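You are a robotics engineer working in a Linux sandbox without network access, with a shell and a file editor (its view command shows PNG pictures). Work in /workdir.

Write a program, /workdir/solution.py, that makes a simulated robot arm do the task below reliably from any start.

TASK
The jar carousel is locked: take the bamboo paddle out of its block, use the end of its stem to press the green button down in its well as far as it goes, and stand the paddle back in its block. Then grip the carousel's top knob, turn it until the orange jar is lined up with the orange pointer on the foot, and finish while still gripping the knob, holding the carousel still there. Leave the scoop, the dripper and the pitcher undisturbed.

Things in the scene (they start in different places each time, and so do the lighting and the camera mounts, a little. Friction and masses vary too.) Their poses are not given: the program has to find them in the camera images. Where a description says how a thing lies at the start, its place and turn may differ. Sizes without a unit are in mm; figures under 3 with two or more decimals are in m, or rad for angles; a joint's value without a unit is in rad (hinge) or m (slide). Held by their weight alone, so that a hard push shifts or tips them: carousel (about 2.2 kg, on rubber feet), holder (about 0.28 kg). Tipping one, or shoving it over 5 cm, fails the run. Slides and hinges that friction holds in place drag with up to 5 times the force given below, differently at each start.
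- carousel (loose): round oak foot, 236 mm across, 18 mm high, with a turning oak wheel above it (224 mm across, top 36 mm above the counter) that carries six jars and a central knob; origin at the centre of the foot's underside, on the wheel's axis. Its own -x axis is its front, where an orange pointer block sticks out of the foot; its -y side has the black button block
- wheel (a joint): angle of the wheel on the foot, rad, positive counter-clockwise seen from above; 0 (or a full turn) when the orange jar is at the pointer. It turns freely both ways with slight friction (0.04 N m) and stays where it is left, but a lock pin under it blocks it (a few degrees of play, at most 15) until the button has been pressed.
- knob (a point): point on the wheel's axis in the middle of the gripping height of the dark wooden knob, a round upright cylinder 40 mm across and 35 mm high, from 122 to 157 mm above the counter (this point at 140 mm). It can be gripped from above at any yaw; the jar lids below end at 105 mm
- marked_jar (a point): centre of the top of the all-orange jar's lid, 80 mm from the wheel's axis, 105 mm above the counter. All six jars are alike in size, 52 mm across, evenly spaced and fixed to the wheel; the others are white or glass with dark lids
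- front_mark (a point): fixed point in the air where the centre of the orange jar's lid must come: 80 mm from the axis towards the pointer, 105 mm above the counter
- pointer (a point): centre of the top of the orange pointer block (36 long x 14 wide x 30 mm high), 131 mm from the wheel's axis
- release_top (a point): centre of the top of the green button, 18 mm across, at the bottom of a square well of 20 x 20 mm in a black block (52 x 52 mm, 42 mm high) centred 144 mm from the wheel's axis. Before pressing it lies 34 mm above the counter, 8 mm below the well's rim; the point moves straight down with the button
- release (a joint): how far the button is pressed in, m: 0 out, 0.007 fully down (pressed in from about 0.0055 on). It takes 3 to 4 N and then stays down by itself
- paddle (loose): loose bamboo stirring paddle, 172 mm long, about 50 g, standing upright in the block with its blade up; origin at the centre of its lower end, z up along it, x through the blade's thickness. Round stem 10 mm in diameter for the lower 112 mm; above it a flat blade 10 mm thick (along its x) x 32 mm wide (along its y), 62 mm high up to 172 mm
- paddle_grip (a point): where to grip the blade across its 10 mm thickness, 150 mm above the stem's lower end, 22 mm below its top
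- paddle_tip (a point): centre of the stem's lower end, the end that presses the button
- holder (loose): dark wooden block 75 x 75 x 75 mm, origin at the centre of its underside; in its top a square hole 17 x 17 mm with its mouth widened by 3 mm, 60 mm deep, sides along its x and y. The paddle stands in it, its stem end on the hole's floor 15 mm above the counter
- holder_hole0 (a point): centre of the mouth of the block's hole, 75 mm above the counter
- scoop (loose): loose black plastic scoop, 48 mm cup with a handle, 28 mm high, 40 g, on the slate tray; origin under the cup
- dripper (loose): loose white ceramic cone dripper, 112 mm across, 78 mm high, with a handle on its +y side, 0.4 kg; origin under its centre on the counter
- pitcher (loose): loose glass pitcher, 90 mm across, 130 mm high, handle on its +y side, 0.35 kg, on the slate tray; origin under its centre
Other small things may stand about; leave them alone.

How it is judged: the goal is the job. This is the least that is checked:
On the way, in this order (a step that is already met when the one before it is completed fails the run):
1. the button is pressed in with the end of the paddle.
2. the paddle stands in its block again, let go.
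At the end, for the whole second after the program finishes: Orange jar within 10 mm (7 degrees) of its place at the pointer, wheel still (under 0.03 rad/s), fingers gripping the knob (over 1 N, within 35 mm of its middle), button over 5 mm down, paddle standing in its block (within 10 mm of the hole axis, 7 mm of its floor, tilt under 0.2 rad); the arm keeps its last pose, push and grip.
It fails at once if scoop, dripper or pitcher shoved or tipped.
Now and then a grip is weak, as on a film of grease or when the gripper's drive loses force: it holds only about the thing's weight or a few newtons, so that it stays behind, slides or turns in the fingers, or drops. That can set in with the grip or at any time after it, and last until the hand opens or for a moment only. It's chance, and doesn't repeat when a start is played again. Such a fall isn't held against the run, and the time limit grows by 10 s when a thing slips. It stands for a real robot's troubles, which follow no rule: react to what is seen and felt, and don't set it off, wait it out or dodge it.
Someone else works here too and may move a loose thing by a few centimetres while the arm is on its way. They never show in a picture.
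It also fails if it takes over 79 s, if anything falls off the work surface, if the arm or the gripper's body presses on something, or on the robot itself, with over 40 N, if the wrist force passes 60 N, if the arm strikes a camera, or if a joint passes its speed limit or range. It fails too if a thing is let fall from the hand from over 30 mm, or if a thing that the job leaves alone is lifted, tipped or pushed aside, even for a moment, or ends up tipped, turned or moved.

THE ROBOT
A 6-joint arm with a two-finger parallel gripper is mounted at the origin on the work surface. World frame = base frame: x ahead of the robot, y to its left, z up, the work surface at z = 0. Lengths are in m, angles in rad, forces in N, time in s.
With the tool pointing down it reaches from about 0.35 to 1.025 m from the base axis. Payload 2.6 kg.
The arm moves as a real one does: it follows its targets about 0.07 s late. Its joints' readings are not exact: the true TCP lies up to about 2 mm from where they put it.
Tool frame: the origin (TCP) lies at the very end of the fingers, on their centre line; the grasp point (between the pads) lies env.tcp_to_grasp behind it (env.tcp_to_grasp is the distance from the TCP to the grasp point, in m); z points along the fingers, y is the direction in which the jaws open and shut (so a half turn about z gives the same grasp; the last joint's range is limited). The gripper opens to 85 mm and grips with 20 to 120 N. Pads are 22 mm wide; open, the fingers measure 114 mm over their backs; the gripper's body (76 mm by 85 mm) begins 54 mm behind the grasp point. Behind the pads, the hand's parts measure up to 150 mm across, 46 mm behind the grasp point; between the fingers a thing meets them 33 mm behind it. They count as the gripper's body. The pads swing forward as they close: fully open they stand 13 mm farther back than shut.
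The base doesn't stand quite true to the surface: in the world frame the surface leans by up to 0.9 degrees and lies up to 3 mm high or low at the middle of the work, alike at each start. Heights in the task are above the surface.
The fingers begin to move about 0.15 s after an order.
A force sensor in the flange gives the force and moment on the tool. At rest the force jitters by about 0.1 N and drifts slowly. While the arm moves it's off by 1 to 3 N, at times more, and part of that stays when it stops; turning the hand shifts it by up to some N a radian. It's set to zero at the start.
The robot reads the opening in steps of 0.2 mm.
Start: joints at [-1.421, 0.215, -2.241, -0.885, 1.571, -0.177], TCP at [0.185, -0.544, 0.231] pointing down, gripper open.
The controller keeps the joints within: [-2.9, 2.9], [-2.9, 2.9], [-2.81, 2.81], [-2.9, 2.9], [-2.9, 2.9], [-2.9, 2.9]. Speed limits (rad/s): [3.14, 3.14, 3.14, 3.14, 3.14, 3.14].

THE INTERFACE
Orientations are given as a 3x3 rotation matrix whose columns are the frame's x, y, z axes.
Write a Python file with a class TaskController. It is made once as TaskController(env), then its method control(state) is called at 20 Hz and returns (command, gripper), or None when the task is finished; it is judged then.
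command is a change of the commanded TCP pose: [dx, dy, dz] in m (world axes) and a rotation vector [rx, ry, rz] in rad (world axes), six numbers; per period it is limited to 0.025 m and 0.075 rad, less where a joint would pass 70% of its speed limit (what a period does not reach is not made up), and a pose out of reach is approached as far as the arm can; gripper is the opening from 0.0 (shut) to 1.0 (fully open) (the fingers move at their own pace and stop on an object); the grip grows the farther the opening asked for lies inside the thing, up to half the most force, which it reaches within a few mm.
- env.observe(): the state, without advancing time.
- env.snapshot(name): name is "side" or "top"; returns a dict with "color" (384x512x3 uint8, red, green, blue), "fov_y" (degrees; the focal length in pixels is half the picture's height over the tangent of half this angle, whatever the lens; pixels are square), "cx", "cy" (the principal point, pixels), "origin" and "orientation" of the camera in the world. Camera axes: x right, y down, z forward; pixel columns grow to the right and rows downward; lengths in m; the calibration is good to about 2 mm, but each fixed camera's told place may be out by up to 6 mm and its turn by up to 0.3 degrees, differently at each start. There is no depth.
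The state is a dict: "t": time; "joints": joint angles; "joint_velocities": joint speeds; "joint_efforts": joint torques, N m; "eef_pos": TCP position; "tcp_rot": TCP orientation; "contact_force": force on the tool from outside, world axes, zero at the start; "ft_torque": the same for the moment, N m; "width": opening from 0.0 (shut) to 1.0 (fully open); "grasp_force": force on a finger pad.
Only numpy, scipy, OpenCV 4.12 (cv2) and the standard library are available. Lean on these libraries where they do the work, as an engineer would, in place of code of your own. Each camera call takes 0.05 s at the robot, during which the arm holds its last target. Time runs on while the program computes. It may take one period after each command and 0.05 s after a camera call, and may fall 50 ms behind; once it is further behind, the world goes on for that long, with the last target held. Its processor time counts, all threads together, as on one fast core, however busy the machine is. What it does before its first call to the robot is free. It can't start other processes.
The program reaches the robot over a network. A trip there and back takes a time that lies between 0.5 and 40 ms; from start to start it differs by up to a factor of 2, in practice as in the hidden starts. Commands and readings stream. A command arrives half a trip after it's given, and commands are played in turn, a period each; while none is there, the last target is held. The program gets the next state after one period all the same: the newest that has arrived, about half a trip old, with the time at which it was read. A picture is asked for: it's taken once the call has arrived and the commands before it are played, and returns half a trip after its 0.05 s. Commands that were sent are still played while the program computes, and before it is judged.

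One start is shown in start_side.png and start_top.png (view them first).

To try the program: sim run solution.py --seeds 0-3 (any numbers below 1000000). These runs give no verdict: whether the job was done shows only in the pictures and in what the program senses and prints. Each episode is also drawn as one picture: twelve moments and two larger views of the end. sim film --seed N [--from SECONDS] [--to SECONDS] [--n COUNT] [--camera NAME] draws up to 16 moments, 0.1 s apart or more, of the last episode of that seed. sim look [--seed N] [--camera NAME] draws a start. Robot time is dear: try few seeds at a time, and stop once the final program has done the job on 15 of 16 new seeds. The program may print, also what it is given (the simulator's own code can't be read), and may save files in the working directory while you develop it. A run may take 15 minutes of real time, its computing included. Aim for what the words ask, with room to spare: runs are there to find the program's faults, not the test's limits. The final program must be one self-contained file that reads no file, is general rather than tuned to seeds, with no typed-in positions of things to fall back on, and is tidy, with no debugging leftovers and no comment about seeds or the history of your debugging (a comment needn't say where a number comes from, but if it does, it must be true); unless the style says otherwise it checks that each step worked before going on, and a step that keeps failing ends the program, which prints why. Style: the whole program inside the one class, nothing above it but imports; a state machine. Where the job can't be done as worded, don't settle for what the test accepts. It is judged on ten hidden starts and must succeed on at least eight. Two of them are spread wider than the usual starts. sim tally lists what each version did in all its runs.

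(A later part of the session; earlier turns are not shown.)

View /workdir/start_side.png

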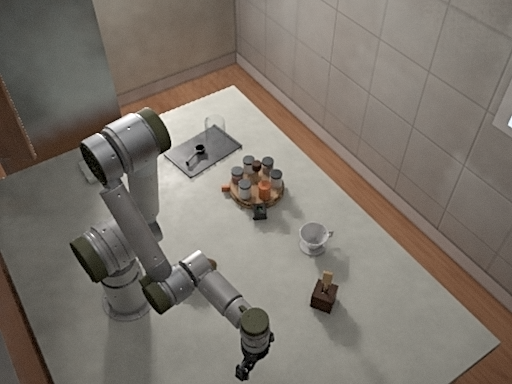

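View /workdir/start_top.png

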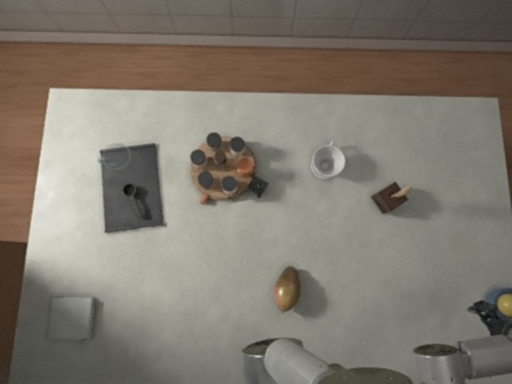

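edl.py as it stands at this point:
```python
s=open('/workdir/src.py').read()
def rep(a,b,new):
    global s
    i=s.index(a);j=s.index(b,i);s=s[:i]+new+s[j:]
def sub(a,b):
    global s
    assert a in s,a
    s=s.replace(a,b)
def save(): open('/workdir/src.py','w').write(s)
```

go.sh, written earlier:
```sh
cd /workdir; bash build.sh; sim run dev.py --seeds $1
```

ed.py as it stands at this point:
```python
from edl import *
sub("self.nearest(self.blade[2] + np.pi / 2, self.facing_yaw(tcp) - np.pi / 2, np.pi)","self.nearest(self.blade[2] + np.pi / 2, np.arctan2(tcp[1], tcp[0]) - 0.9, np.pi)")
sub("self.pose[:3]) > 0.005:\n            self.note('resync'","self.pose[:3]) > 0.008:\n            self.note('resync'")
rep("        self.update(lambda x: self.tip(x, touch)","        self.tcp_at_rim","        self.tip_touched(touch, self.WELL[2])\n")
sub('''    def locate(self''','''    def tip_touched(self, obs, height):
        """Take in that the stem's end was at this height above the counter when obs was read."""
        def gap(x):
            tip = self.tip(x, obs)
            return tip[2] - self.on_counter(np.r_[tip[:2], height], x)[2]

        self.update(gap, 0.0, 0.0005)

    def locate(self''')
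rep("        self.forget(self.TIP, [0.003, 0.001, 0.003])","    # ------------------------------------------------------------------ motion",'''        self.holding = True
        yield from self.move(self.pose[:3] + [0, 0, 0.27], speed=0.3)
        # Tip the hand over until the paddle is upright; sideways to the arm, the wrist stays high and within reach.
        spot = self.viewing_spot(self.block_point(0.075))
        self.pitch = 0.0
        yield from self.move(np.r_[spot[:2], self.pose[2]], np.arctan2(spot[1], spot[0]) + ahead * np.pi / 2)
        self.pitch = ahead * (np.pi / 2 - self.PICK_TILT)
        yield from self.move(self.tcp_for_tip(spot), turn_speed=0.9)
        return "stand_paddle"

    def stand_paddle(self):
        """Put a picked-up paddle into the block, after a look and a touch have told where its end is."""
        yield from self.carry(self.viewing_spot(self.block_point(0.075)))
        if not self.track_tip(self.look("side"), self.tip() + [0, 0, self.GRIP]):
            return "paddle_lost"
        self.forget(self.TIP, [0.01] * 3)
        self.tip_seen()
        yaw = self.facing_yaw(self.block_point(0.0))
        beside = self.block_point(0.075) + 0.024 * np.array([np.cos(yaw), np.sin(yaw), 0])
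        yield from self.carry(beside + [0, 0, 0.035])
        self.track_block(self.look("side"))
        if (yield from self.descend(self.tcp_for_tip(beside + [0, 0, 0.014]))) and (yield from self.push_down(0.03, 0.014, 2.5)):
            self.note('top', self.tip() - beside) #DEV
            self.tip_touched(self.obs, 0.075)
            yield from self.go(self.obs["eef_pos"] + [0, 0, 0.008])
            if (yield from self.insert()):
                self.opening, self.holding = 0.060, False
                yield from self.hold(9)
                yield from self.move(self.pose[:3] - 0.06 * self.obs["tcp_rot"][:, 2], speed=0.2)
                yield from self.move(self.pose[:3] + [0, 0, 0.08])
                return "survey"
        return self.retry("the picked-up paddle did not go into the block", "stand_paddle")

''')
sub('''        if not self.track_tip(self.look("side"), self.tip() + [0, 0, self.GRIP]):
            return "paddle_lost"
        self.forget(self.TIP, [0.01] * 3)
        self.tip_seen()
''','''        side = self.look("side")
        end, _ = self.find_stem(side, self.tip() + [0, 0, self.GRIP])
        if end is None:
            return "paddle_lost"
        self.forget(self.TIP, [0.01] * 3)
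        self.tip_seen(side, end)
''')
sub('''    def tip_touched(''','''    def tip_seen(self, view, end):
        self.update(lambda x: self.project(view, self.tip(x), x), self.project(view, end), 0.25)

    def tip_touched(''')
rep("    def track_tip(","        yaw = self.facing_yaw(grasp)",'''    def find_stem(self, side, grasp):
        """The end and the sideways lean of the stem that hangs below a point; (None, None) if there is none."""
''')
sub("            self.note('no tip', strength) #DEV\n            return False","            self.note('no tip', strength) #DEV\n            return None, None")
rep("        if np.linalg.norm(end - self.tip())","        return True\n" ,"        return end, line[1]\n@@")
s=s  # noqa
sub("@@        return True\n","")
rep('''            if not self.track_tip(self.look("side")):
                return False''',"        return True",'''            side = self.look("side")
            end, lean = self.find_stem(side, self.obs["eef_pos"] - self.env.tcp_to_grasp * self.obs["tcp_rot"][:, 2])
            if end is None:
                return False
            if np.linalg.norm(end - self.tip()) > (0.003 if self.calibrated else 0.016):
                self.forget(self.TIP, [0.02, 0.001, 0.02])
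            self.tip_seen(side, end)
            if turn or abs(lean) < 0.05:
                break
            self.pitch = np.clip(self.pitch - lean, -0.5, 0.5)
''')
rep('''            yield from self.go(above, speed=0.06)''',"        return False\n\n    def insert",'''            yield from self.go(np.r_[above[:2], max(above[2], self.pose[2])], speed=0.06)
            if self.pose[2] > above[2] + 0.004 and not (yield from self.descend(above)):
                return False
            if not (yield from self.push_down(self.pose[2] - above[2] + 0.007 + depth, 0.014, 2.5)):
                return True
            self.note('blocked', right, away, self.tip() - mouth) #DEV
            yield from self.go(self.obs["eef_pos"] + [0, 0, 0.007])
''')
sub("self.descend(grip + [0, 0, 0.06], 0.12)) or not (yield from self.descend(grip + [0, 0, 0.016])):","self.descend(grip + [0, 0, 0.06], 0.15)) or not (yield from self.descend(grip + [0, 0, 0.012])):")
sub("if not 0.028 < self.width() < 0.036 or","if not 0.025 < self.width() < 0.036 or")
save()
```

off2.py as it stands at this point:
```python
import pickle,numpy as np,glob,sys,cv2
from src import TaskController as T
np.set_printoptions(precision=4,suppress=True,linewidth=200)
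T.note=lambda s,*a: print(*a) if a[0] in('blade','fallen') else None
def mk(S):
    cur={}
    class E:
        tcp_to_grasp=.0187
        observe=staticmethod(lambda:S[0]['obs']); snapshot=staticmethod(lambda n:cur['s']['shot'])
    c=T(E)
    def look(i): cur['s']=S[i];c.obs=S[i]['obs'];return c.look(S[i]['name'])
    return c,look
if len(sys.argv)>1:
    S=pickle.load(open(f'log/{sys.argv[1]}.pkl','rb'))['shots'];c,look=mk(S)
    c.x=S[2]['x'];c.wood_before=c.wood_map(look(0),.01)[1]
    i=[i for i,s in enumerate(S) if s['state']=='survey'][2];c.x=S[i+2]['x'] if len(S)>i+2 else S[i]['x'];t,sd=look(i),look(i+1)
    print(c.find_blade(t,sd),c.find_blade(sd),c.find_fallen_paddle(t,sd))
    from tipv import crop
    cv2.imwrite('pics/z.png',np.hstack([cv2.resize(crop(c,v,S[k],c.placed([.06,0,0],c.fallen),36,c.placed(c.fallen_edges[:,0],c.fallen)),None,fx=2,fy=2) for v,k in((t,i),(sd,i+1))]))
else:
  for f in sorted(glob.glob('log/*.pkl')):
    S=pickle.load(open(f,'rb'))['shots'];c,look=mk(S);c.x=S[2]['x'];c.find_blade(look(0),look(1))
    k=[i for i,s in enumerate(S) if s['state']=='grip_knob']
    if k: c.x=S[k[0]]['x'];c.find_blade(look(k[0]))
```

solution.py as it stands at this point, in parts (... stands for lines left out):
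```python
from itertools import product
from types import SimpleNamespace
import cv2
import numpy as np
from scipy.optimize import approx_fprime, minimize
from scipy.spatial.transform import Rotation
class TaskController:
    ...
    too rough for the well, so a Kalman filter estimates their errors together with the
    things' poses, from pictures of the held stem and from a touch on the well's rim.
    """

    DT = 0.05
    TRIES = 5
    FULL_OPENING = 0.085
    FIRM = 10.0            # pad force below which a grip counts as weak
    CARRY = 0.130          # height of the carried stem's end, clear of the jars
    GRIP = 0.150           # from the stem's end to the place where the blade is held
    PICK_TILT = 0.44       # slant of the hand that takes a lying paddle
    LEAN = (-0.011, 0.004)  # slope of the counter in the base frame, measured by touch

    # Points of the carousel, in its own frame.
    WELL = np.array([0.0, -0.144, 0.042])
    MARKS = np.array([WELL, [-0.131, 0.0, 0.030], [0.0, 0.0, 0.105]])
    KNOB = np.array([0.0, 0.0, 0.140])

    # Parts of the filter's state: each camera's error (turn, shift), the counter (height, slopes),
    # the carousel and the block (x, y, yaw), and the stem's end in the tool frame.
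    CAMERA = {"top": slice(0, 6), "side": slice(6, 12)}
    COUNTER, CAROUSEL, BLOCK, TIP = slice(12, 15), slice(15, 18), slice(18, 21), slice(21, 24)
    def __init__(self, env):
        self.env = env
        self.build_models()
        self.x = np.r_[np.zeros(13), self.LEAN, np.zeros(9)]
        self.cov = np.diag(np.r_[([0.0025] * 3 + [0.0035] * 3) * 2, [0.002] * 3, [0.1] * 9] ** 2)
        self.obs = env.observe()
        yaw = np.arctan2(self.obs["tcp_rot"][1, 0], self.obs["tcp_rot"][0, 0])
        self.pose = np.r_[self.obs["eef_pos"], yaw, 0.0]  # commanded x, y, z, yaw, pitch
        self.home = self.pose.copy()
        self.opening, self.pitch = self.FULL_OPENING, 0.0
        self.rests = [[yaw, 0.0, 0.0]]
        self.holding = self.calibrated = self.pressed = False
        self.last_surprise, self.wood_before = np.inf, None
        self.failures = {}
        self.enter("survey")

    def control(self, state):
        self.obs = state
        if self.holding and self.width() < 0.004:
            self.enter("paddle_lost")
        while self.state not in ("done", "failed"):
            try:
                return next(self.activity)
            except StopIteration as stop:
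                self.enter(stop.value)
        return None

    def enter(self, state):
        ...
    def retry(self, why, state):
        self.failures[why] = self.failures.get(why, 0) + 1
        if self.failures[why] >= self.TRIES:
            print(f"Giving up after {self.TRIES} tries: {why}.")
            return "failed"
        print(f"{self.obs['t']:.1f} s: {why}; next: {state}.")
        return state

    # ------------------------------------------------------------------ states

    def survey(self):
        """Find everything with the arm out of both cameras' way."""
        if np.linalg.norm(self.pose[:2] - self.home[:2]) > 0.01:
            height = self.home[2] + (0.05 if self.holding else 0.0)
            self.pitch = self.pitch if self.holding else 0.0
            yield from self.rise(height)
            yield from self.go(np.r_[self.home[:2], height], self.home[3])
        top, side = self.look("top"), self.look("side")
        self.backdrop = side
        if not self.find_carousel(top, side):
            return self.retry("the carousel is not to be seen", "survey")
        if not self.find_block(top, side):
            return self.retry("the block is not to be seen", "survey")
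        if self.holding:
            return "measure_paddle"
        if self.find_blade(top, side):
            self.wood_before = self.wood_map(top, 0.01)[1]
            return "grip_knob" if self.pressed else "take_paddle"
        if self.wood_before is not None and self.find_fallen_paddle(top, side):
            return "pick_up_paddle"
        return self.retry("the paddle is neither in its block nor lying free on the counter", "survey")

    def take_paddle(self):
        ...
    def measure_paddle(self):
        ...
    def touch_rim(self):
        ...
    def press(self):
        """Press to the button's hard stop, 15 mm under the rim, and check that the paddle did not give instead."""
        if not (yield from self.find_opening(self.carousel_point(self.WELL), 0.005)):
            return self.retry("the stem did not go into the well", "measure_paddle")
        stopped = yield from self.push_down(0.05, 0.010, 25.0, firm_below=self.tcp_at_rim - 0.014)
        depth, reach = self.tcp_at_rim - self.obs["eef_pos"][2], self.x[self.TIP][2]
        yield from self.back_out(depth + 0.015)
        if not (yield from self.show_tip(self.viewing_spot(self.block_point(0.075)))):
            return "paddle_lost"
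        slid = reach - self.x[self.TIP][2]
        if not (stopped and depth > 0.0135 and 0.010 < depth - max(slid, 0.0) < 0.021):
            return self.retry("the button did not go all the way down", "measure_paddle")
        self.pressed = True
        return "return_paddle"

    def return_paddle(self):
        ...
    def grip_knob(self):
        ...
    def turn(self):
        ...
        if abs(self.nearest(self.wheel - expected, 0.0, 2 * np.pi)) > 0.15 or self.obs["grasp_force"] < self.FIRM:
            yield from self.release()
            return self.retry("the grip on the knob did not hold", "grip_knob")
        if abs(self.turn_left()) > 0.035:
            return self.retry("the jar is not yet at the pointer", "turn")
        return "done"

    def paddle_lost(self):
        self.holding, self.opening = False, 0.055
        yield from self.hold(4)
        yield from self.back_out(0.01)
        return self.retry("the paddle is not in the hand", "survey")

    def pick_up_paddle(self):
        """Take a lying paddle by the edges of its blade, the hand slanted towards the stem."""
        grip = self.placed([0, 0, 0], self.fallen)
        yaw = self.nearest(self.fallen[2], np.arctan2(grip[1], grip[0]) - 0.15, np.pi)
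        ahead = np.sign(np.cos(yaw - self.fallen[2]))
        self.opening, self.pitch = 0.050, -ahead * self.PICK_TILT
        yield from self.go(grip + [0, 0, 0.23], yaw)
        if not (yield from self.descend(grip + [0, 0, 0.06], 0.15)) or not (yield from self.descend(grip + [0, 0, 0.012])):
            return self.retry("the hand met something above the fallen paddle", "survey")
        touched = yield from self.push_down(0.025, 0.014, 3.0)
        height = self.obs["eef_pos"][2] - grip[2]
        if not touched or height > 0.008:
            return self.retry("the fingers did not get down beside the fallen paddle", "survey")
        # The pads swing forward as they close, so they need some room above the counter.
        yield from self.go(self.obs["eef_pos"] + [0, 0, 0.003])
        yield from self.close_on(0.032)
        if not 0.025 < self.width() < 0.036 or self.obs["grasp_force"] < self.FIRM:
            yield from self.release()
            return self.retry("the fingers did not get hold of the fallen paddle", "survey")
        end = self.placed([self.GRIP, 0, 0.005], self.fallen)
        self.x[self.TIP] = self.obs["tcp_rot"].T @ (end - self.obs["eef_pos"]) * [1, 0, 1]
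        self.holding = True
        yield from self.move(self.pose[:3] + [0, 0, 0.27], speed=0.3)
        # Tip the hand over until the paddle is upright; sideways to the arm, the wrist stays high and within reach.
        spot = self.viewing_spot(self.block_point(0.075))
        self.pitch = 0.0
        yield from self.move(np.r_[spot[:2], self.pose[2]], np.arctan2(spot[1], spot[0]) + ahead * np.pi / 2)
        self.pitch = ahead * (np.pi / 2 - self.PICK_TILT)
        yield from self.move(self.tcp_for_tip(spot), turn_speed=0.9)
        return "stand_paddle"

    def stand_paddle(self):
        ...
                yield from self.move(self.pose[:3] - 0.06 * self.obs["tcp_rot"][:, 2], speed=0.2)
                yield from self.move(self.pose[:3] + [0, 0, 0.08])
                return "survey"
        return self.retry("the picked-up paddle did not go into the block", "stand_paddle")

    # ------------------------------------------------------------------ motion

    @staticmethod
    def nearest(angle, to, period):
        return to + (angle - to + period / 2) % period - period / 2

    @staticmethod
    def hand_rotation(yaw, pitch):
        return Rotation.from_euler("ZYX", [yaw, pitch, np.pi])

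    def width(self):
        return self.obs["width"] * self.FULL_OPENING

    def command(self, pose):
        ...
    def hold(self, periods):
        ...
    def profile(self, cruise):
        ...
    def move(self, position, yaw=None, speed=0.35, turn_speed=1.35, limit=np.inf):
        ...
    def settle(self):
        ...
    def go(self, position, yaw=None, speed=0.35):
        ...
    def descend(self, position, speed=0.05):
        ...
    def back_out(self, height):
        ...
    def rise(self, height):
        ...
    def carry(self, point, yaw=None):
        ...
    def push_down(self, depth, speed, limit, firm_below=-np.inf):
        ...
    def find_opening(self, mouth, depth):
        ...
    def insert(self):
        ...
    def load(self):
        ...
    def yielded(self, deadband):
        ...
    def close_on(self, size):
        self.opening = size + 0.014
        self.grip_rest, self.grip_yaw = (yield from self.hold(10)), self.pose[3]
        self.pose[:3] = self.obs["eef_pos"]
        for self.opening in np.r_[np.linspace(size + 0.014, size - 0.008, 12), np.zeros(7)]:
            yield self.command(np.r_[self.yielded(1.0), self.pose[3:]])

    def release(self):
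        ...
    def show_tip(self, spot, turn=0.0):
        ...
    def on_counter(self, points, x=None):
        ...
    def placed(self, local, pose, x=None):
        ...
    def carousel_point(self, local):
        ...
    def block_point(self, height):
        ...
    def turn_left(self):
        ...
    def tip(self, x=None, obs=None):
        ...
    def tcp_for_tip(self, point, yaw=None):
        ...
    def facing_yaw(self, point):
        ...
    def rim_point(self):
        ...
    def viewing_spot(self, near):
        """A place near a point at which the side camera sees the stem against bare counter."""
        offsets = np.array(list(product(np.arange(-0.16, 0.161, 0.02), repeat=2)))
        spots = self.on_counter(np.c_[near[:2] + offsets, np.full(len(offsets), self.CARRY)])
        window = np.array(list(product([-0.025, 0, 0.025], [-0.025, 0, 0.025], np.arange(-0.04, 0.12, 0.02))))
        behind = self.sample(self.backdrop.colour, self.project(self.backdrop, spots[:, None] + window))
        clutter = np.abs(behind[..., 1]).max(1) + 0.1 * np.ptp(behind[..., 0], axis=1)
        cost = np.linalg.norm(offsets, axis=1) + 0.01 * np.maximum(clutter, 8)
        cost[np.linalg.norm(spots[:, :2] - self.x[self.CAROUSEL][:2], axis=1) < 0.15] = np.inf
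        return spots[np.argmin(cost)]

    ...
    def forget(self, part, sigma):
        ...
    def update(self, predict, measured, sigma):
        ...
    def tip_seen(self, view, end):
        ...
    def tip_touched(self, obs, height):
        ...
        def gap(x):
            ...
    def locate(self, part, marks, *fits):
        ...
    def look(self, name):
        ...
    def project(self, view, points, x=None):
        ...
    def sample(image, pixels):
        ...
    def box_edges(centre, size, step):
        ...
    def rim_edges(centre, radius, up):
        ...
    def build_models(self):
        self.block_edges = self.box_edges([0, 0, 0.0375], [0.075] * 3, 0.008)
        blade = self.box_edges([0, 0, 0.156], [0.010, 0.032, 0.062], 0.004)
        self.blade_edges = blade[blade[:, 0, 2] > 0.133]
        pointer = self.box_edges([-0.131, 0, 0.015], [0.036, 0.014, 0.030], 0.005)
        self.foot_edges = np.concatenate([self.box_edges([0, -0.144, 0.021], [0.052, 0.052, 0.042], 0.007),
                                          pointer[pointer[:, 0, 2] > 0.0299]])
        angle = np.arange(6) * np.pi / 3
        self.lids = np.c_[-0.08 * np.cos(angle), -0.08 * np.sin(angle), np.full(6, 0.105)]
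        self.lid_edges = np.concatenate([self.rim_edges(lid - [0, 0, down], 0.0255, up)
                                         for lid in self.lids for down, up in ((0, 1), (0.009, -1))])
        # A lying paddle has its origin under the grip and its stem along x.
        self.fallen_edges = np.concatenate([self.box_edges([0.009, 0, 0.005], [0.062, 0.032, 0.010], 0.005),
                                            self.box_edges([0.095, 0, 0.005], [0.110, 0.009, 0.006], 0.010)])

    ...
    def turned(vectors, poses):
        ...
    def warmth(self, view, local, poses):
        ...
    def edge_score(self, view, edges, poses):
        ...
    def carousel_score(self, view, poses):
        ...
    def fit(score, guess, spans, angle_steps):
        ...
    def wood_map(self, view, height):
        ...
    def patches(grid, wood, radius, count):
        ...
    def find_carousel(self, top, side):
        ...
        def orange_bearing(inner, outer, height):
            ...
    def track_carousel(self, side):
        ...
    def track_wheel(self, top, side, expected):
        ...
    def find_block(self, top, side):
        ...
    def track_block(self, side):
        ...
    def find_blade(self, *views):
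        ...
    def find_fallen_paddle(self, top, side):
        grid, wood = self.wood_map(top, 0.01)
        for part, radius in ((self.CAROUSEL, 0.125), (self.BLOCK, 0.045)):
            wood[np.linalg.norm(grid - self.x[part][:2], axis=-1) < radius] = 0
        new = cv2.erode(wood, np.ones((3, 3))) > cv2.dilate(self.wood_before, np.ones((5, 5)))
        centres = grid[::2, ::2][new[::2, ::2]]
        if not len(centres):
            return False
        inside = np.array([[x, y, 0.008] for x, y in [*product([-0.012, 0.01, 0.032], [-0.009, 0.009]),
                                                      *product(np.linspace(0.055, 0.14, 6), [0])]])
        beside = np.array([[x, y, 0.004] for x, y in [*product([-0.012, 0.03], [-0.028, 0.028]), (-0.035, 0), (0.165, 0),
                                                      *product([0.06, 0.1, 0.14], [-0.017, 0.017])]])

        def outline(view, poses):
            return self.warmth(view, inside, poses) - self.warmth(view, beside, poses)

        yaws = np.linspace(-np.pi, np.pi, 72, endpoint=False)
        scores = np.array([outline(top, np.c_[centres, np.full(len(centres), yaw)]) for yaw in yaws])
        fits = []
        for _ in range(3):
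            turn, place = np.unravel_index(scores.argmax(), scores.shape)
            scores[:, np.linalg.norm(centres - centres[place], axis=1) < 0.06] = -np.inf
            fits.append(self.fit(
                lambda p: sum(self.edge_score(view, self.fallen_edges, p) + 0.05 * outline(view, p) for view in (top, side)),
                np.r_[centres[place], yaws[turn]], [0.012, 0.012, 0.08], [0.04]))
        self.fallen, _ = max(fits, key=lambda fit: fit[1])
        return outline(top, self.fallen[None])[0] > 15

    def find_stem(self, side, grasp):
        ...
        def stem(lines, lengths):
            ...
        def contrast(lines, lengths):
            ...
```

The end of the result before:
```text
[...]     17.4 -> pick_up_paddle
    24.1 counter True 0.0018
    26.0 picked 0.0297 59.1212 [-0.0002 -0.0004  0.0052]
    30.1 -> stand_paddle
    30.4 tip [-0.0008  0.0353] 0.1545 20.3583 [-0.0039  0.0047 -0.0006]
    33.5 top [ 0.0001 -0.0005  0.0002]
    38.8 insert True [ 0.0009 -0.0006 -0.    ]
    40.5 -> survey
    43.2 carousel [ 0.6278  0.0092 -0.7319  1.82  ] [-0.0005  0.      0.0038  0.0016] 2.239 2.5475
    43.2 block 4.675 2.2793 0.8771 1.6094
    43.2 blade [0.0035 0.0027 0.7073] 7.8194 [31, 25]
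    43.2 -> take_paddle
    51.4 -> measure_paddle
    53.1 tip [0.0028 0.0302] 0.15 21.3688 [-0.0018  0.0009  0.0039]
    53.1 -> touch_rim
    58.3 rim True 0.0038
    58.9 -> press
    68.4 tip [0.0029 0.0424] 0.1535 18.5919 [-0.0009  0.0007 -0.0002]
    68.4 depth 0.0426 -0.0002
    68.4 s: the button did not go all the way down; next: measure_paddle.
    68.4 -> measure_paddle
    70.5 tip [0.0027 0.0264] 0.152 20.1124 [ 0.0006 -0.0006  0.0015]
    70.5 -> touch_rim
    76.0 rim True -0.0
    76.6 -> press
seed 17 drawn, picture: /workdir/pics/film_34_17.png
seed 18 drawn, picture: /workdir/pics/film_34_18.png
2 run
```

```bash
cd /workdir; python off2.py 379532; ls -t log | head -2
```

View /workdir/pics/z.png

```text
blade [-0.0168 -0.0056  1.2575] 3.694259630975914 [13, 0]
blade [-0.0146 -0.025   0.0374] 2.6689904401665325 [11]
fallen [(array([ 0.4231, -0.323 , -0.1305]), np.float64(4.631929163239805)), (array([ 0.5509, -0.3398,  3.0553]), np.float64(4.169313226090572)), (array([ 0.4156, -0.3214, -3.2149]), np.float64(1.836340478844964))] [13.90353775024414, 26.43699836730957]
False False False
362136.pkl
379532.pkl
```

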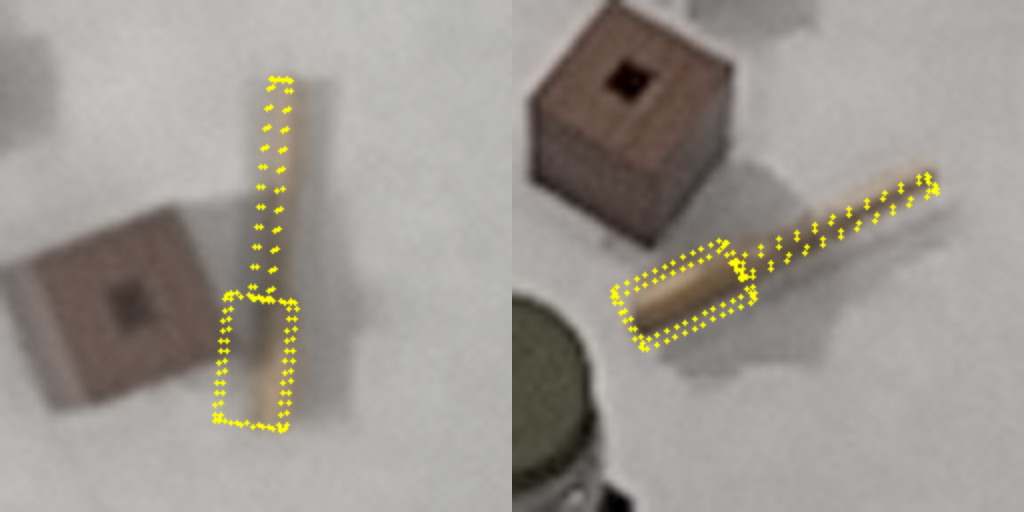

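```bash
cd /workdir; cat > ed.py <<'E'
from edl import *
rep("        # A lying paddle has its origin","    @staticmethod\n    def turned","\n")
rep("        inside = np.array([[x, y, 0.008]","    def find_stem",'''        fits = [(*self.fit_fallen(top, side, centres, *section), section) for section in ((0.032, 0.010), (0.010, 0.032))]
        self.note('fallen', fits) #DEV
        _, self.fallen, contrast, self.fallen_section = max(fits, key=lambda fit: fit[0])
        return contrast > 15

    def fit_fallen(self, top, side, centres, wide, high):
        """Fit a paddle that lies on a face or an edge of its blade, with its origin under the grip and its stem along x."""
        edges = np.concatenate([self.box_edges([0.009, 0, high / 2], [0.062, wide, high], 0.005),
                                self.box_edges([0.095, 0, high / 2], [0.110, 0.009, 0.006], 0.010)])
        inside = np.array([*product([-0.012, 0.01, 0.032], [-wide / 4, wide / 4], [0.8 * high]),
                           *product(np.linspace(0.055, 0.14, 6), [0], [high / 2])])
        beside = np.array([*product([-0.012, 0.03], [-wide / 2 - 0.015, wide / 2 + 0.015], [high / 2]),
                           *product([0.06, 0.1, 0.14], [-0.017, 0.017], [high / 2]),
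                           *product([-0.035, 0.165], [0], [high / 2])])

        def contrast(view, poses):
            return self.warmth(view, inside, poses) - self.warmth(view, beside, poses)

        def score(poses):
            return sum(self.edge_score(view, edges, poses) + 0.05 * contrast(view, poses) for view in (top, side))

        yaws = np.linspace(-np.pi, np.pi, 72, endpoint=False)
        coarse = np.array([contrast(top, np.c_[centres, np.full(len(centres), yaw)]) for yaw in yaws])
        fits = []
        for _ in range(2):
            turn, place = np.unravel_index(coarse.argmax(), coarse.shape)
            coarse[:, np.linalg.norm(centres - centres[place], axis=1) < 0.06] = -np.inf
            fits.append(self.fit(score, np.r_[centres[place], yaws[turn]], [0.012, 0.012, 0.08], [0.04]))
        pose, best = max(fits, key=lambda fit: fit[1])
        return best, pose, contrast(top, pose[None])[0]

''')
sub('''"""Take a lying paddle by the edges of its blade, the hand slanted towards the stem."""
        grip = self.placed([0, 0, 0], self.fallen)''','''"""Take a lying paddle by its blade, the hand slanted towards the stem, and bring it upright."""
        grip, (wide, high) = self.placed([0, 0, 0], self.fallen), self.fallen_section''')
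sub("self.opening, self.pitch = 0.050, -ahead","self.opening, self.pitch = wide + 0.018, -ahead")
sub("self.close_on(0.032)","self.close_on(wide)")
sub("if not 0.025 < self.width() < 0.036 or","if abs(self.width() - wide) > 0.006 or")
sub("[self.GRIP, 0, 0.005], self.fallen","[self.GRIP, 0, high / 2], self.fallen")
sub('''        if not (yield from self.descend(grip + [0, 0, 0.06], 0.15)) or not (yield from self.descend(grip + [0, 0, 0.012])):
            return self.retry("the hand met something above the fallen paddle", "survey")
''','''        for height, speed in ((0.07, 0.15), (0.012, 0.05)):
            if not (yield from self.descend(grip + [0, 0, height], speed)):
                return self.retry("the hand met something above the fallen paddle", "survey")
''')
sub('''        if (yield from self.descend(self.tcp_for_tip(beside + [0, 0, 0.014]))) and (yield from self.push_down(0.03, 0.014, 2.5)):
''','''        free = yield from self.descend(self.tcp_for_tip(beside + [0, 0, 0.014]))
        if free and (yield from self.push_down(0.03, 0.014, 2.5)):
''')
sub('''            self.pitch = self.pitch if self.holding else 0.0
            yield from self.rise(height)
''','''            yield from self.rise(height)
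            self.pitch = self.pitch if self.holding else 0.0
''')
sub('self.retry("the carousel is not to be seen", "survey")','self.step_aside("the carousel is not to be seen")')
sub('self.retry("the block is not to be seen", "survey")','self.step_aside("the block is not to be seen")')
sub('self.retry("the paddle is neither in its block nor lying free on the counter", "survey")','self.step_aside("the paddle is neither in its block nor lying free on the counter")')
sub('''    # ------------------------------------------------------------------ states''','''    def step_aside(self, why):
        """Survey again with the arm swung farther out of the way, in case it hid something."""
        if self.home[0] > 0.05:
            self.home = np.r_[Rotation.from_euler("z", -0.35).apply(self.home[:3]), self.home[3] - 0.35, 0.0]
        return self.retry(why, "survey")

    # ------------------------------------------------------------------ states''')
sub('''    def paddle_lost(self):
''','''    def paddle_lost(self):
        if self.width() > self.EMPTY and self.obs["grasp_force"] > 0.3:
            self.blind_spots.append(self.tip())
            return self.retry("the held stem is not to be seen", "measure_paddle" if abs(self.pitch) < 1 else "stand_paddle")
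''')
sub("self.holding and self.width() < 0.004","self.holding and self.width() < self.EMPTY")
sub("    FIRM = 10.0 ","    EMPTY = 0.004          # opening below which nothing is between the pads\n    FIRM = 10.0 ")
sub("        self.failures = {}\n","        self.blind_spots, self.failures = [], {}\n")
sub('''        cost[np.linalg.norm(spots[:, :2] - self.x[self.CAROUSEL][:2], axis=1) < 0.15] = np.inf
''','''        # The carousel may have moved since the backdrop was taken: keep off it, and out from in front of it.
        sight = spots - self.backdrop.origin
        for drop in (0.0, 0.07, 0.15):
            beyond = spots - sight / sight[:, 2:] * drop
            cost += np.linalg.norm(beyond[:, :2] - self.x[self.CAROUSEL][:2], axis=1) < 0.155
        for spot in self.blind_spots:
            cost += np.linalg.norm(spots - spot, axis=1) < 0.06
''')
sub('''        stopped = yield from self.push_down(0.05, 0.010, 25.0, firm_below=self.tcp_at_rim - 0.014)
        depth, reach = self.tcp_at_rim - self.obs["eef_pos"][2], self.x[self.TIP][2]
''','''        # In a weak grip the paddle slides up until it meets the palm, so the travel allows for that.
        reach = self.x[self.TIP][2]
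        travel = 0.020 + max(reach - self.SHORTEST_REACH, 0.0)
        stopped = yield from self.push_down(travel, 0.010, 25.0, firm_below=self.tcp_at_rim - 0.014)
        depth = self.tcp_at_rim - self.obs["eef_pos"][2]
''')
sub("    PICK_TILT = 0.44 ","    SHORTEST_REACH = 0.118  # from the TCP to the stem's end when the blade is up against the palm\n    PICK_TILT = 0.44 ")
sub('''        for self.opening in np.r_[np.linspace(size + 0.014, size - 0.008, 12), np.zeros(7)]:
''','''        for opening in np.r_[np.linspace(size + 0.014, size - 0.008, 12), np.zeros(7)]:
            self.opening = opening
''')
import re
i=s.index("    EMPTY =");j=s.index("    # Points of the carousel")
s=s[:i]+''.join((l.split('#')[0].rstrip().ljust(28)+'# '+l.split('# ',1)[1]+'\n') if '#' in l else l+'\n' for l in s[i:j].splitlines())+s[j:]
save()
E
python ed.py; sed -i 's/c.fallen_edges\[:,0\]/np.array([[0,0,.016],[.15,0,.016],[-.022,0,.032],[.04,0,.032]])/' off2.py; python off2.py 379532;  python off2.py 362136; rm DROP; bash go.sh 19-24 | grep -v -E "track |drawn|-> |block [0-9]|blade \[|carousel \["
```

```text
blade [-0.0168 -0.0056  1.2575] 3.694259630975914 [13, 0]
blade [-0.0146 -0.025   0.0374] 2.6689904401665325 [11]
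fallen [(array([ 0.4231, -0.323 , -0.1305]), np.float64(4.631929163239805)), (array([ 0.5509, -0.3398,  3.0553]), np.float64(4.169313226090572)), (array([ 0.4156, -0.3214, -3.2149]), np.float64(1.836340478844964))] [13.90353775024414, 26.43699836730957]
False False False
blade [ 0.003   0.0119 -0.7691] 2.9900032592525756 [12, 1]
blade [-0.0141 -0.0076 -0.7713] 1.6705037684643405 [5]
fallen [(array([ 0.3878, -0.2824,  0.0952]), np.float64(6.180550354924279)), (array([ 0.5169, -0.2692, -2.9921]), np.float64(3.664919882602412)), (array([ 0.4023, -0.2814, -3.1417]), np.float64(3.904586076556524))] [25.028066635131836, 27.630258560180664]
False False True
seed 19: ran (42.58 s, 0.59 s of it while the program computed)
  peaks (forces smoothed over 0.04 s; joint_speed as a share of its limit): {'wrist_N': 14.36, 'joint_speed': 0.42}
  printed:
    9.9 tip [0.0006 0.0147] 0.153 17.9668 [-0.0012  0.0009  0.0001]
    11.6 tip [ 0.0091 -0.0002] 0.144 16.757 [ 0.0077 -0.0051  0.009 ]
    16.2 rim True 0.0048
    22.6 tip [0.0107 0.0075] 0.152 18.3848 [ 0.0011 -0.0006  0.0021]
    22.6 depth 0.0149 0.0
    29.3 insert True [ 0.0017 -0.0009 -0.0001]
    37.2 knob 0.0386 59.5594 [0.0008 0.0014 0.0012]
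    40.0 wheel [ 0.     -0.0012 -0.0083 -0.0188] 3.5519 [39. -2. -3. -4. -2. -5.]
    40.2 left 0.0105 -0.0188
    end load [ 5.097  -1.293  -2.5991] grip 60.42388737201691
    log 374652 plane [ 0.0007 -0.0108  0.0039] cams [-0.0022  0.003   0.0002 -0.0034 -0.005  -0.0011 -0.0009  0.0013  0.0013 -0.0002 -0.0021 -0.0004]
seed 20: ran (56.43 s, 0.48 s of it while the program computed)
  peaks (forces smoothed over 0.04 s; joint_speed as a share of its limit): {'wrist_N': 13.41, 'joint_speed': 0.53}; upsets: ['carousel was moved 26 mm at 13.1 s']
  printed:
    9.3 tip [0.0021 0.0022] 0.15 22.7597 [ 0.0013 -0.0012  0.0034]
    11.1 tip [-0.003  -0.0027] 0.1545 19.9056 [-0.0004  0.0003 -0.0012]
    13.3 s: the carousel has moved; next: touch_rim.
    19.1 rim True -0.0051
    25.7 tip [-0.001   0.0078] 0.144 28.8851 [ 0.0004 -0.0003  0.0068]
    25.7 depth 0.0148 0.0068
    25.7 s: the button did not go all the way down; next: measure_paddle.
    26.8 tip [-0.0029 -0.0028] 0.1455 20.6393 [-0.0001  0.0002 -0.0021]
    31.2 rim True 0.0054
    37.7 tip [-0.0015  0.0001] 0.145 27.4535 [-0.0006 -0.0013  0.0055]
    37.7 depth 0.0148 0.0033
    43.4 insert True [ 0.002  -0.0008  0.0034]
    50.9 knob 0.0386 60.3272 [0.0006 0.0005 0.0005]
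    53.8 wheel [ 0.0009 -0.     -0.0048  0.0031] 4.0963 [60. -2. -1. -1. -1. -2.]
    54.1 left -0.0079 0.0031
    end load [6.3724 2.6205 2.5993] grip 59.81592357158661
    log 374079 plane [-0.0013 -0.0113  0.0041] cams [ 0.0002 -0.0014 -0.0002  0.0004  0.0019 -0.0009  0.0008 -0.0003  0.0004 -0.0014 -0.0003  0.0007]
seed 21: ran (43.32 s, 0.76 s of it while the program computed)
  peaks (forces smoothed over 0.04 s; joint_speed as a share of its limit): {'wrist_N': 13.5, 'joint_speed': 0.54}
  printed:
    10.1 tip [-0.0016  0.0106] 0.1475 19.9259 [-0.0024  0.002   0.0057]
    12.2 tip [0.0034 0.0199] 0.149 20.5125 [ 0.0034 -0.0029  0.0039]
    17.0 rim True 0.0033
    23.4 tip [0.0032 0.0186] 0.154 19.6506 [ 0.0008 -0.0003  0.0005]
    23.4 depth 0.0149 -0.0
    29.6 insert True [ 0.0017 -0.0011 -0.0001]
    37.3 knob 0.0386 59.7379 [0.0003 0.0012 0.0006]
    40.7 wheel [ 0.0001  0.0002 -0.0044  0.0007] 3.6463 [54. -0. -1. -1.  1. -1.]
    41.0 left -0.0051 0.0007
    end load [-1.4763  0.4304  5.792 ] grip 60.175909996032715
    log 373357 plane [ 0.0002 -0.011   0.0037] cams [-0.0012  0.003   0.     -0.0025 -0.0048 -0.001   0.0018  0.0017  0.0008  0.0012 -0.0005  0.0012]
seed 22: ran (51.63 s, 0.97 s of it while the program computed)
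  peaks (forces smoothed over 0.04 s; joint_speed as a share of its limit): {'wrist_N': 15.11, 'joint_speed': 0.44}
  printed:
    8.5 s: the grip on the blade is weak; next: survey.
    19.9 tip [-0.0004  0.0218] 0.156 16.3551 [-0.0026  0.0023 -0.0026]
    21.6 tip [0.0035 0.0126] 0.149 16.2679 [ 0.0004 -0.      0.0045]
    26.3 rim True 0.0016
    32.6 tip [0.0042 0.0074] 0.155 25.1839 [-0.0002 -0.0004 -0.0015]
    32.6 depth 0.0149 -0.0
    38.8 insert True [ 0.0007 -0.0003 -0.0005]
    46.0 knob 0.0386 59.4797 [0.0007 0.0014 0.0008]
    49.0 wheel [-0.0009 -0.0013 -0.0123  0.0082] 4.1403 [64. -1. -1. -2.  0. -1.]
    49.3 left -0.0205 0.0082
    end load [-1.3863  5.0631  4.7553] grip 59.54113841056824
    log 345877 plane [ 0.0005 -0.0104  0.0033] cams [ 0.0002  0.0004 -0.0016  0.0008 -0.0011 -0.0014 -0.0004  0.0024  0.0015  0.0009 -0.0029  0.0005]
seed 23: ran (45.18 s, 0.54 s of it while the program computed)
  peaks (forces smoothed over 0.04 s; joint_speed as a share of its limit): {'wrist_N': 16.21, 'joint_speed': 0.42}; upsets: ['carousel was moved 27 mm at 12.8 s']
  printed:
    9.3 tip [0.0008 0.0187] 0.154 22.7515 [-0.0017  0.0013 -0.0007]
    11.0 tip [-0.0017  0.0038] 0.156 21.4644 [-0.0021  0.0017 -0.0027]
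    13.5 s: the carousel has moved; next: touch_rim.
    18.4 rim True 0.0003
    24.9 tip [-0.0009 -0.0012] 0.1565 21.9481 [ 0.0009 -0.0005 -0.0013]
    24.9 depth 0.0149 0.0
    31.1 insert True [ 0.0009 -0.0008 -0.0001]
    39.1 knob 0.0386 59.5177 [0.0004 0.0029 0.001 ]
    42.6 wheel [ 0.0002  0.0006  0.0075 -0.0037] 4.0653 [52. -1. -1. -1. -0.  1.]
    42.8 left 0.0112 -0.0037
    end load [ 5.5024  2.1029 -3.2346] grip 60.804702043533325
    log 364096 plane [ 0.0001 -0.0111  0.004 ] cams [-0.0002 -0.0001 -0.0026 -0.0006  0.0001  0.0012  0.0014  0.0043  0.0028  0.0027  0.0005 -0.0002]
seed 24: ran (45.27 s, 0.61 s of it while the program computed)
  peaks (forces smoothed over 0.04 s; joint_speed as a share of its limit): {'wrist_N': 15.53, 'joint_speed': 0.49}; upsets: ['carousel was moved 35 mm at 14.0 s']
  printed:
    10.1 tip [-0.0047  0.0126] 0.1555 25.9618 [-0.0049  0.0045 -0.0022]
    11.8 tip [0.0047 0.0086] 0.1505 28.1989 [ 0.0018 -0.0013  0.0029]
    14.4 s: the carousel has moved; next: touch_rim.
    19.3 rim True 0.0027
    26.2 tip [0.006  0.0126] 0.1535 25.4335 [ 0.0007 -0.0006  0.0017]
    26.2 depth 0.0149 0.0
    32.1 insert True [ 0.0009 -0.0005 -0.0003]
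    39.4 knob 0.0386 59.6055 [0.0009 0.0014 0.0008]
    42.6 wheel [ 0.0002 -0.0001 -0.0015 -0.0089] 4.2673 [70.  0. -1. -2.  1.  0.]
    42.9 left 0.0073 -0.0089
    end load [2.2693 5.3472 4.2115] grip 59.50124144554138
    log 363568 plane [ 0.0001 -0.0109  0.0035] cams [ 0.0016  0.0041 -0.0012  0.0026 -0.0069  0.0004  0.0016 -0.0002  0.0027 -0.0009  0.0008  0.0007]
6 run
Traceback (most recent call last):
  File "/workdir/ed.py", line 99, in <module>
    i=s.index("    EMPTY =");j=s.index("    # Points of the carousel")
ValueError: substring not found
```

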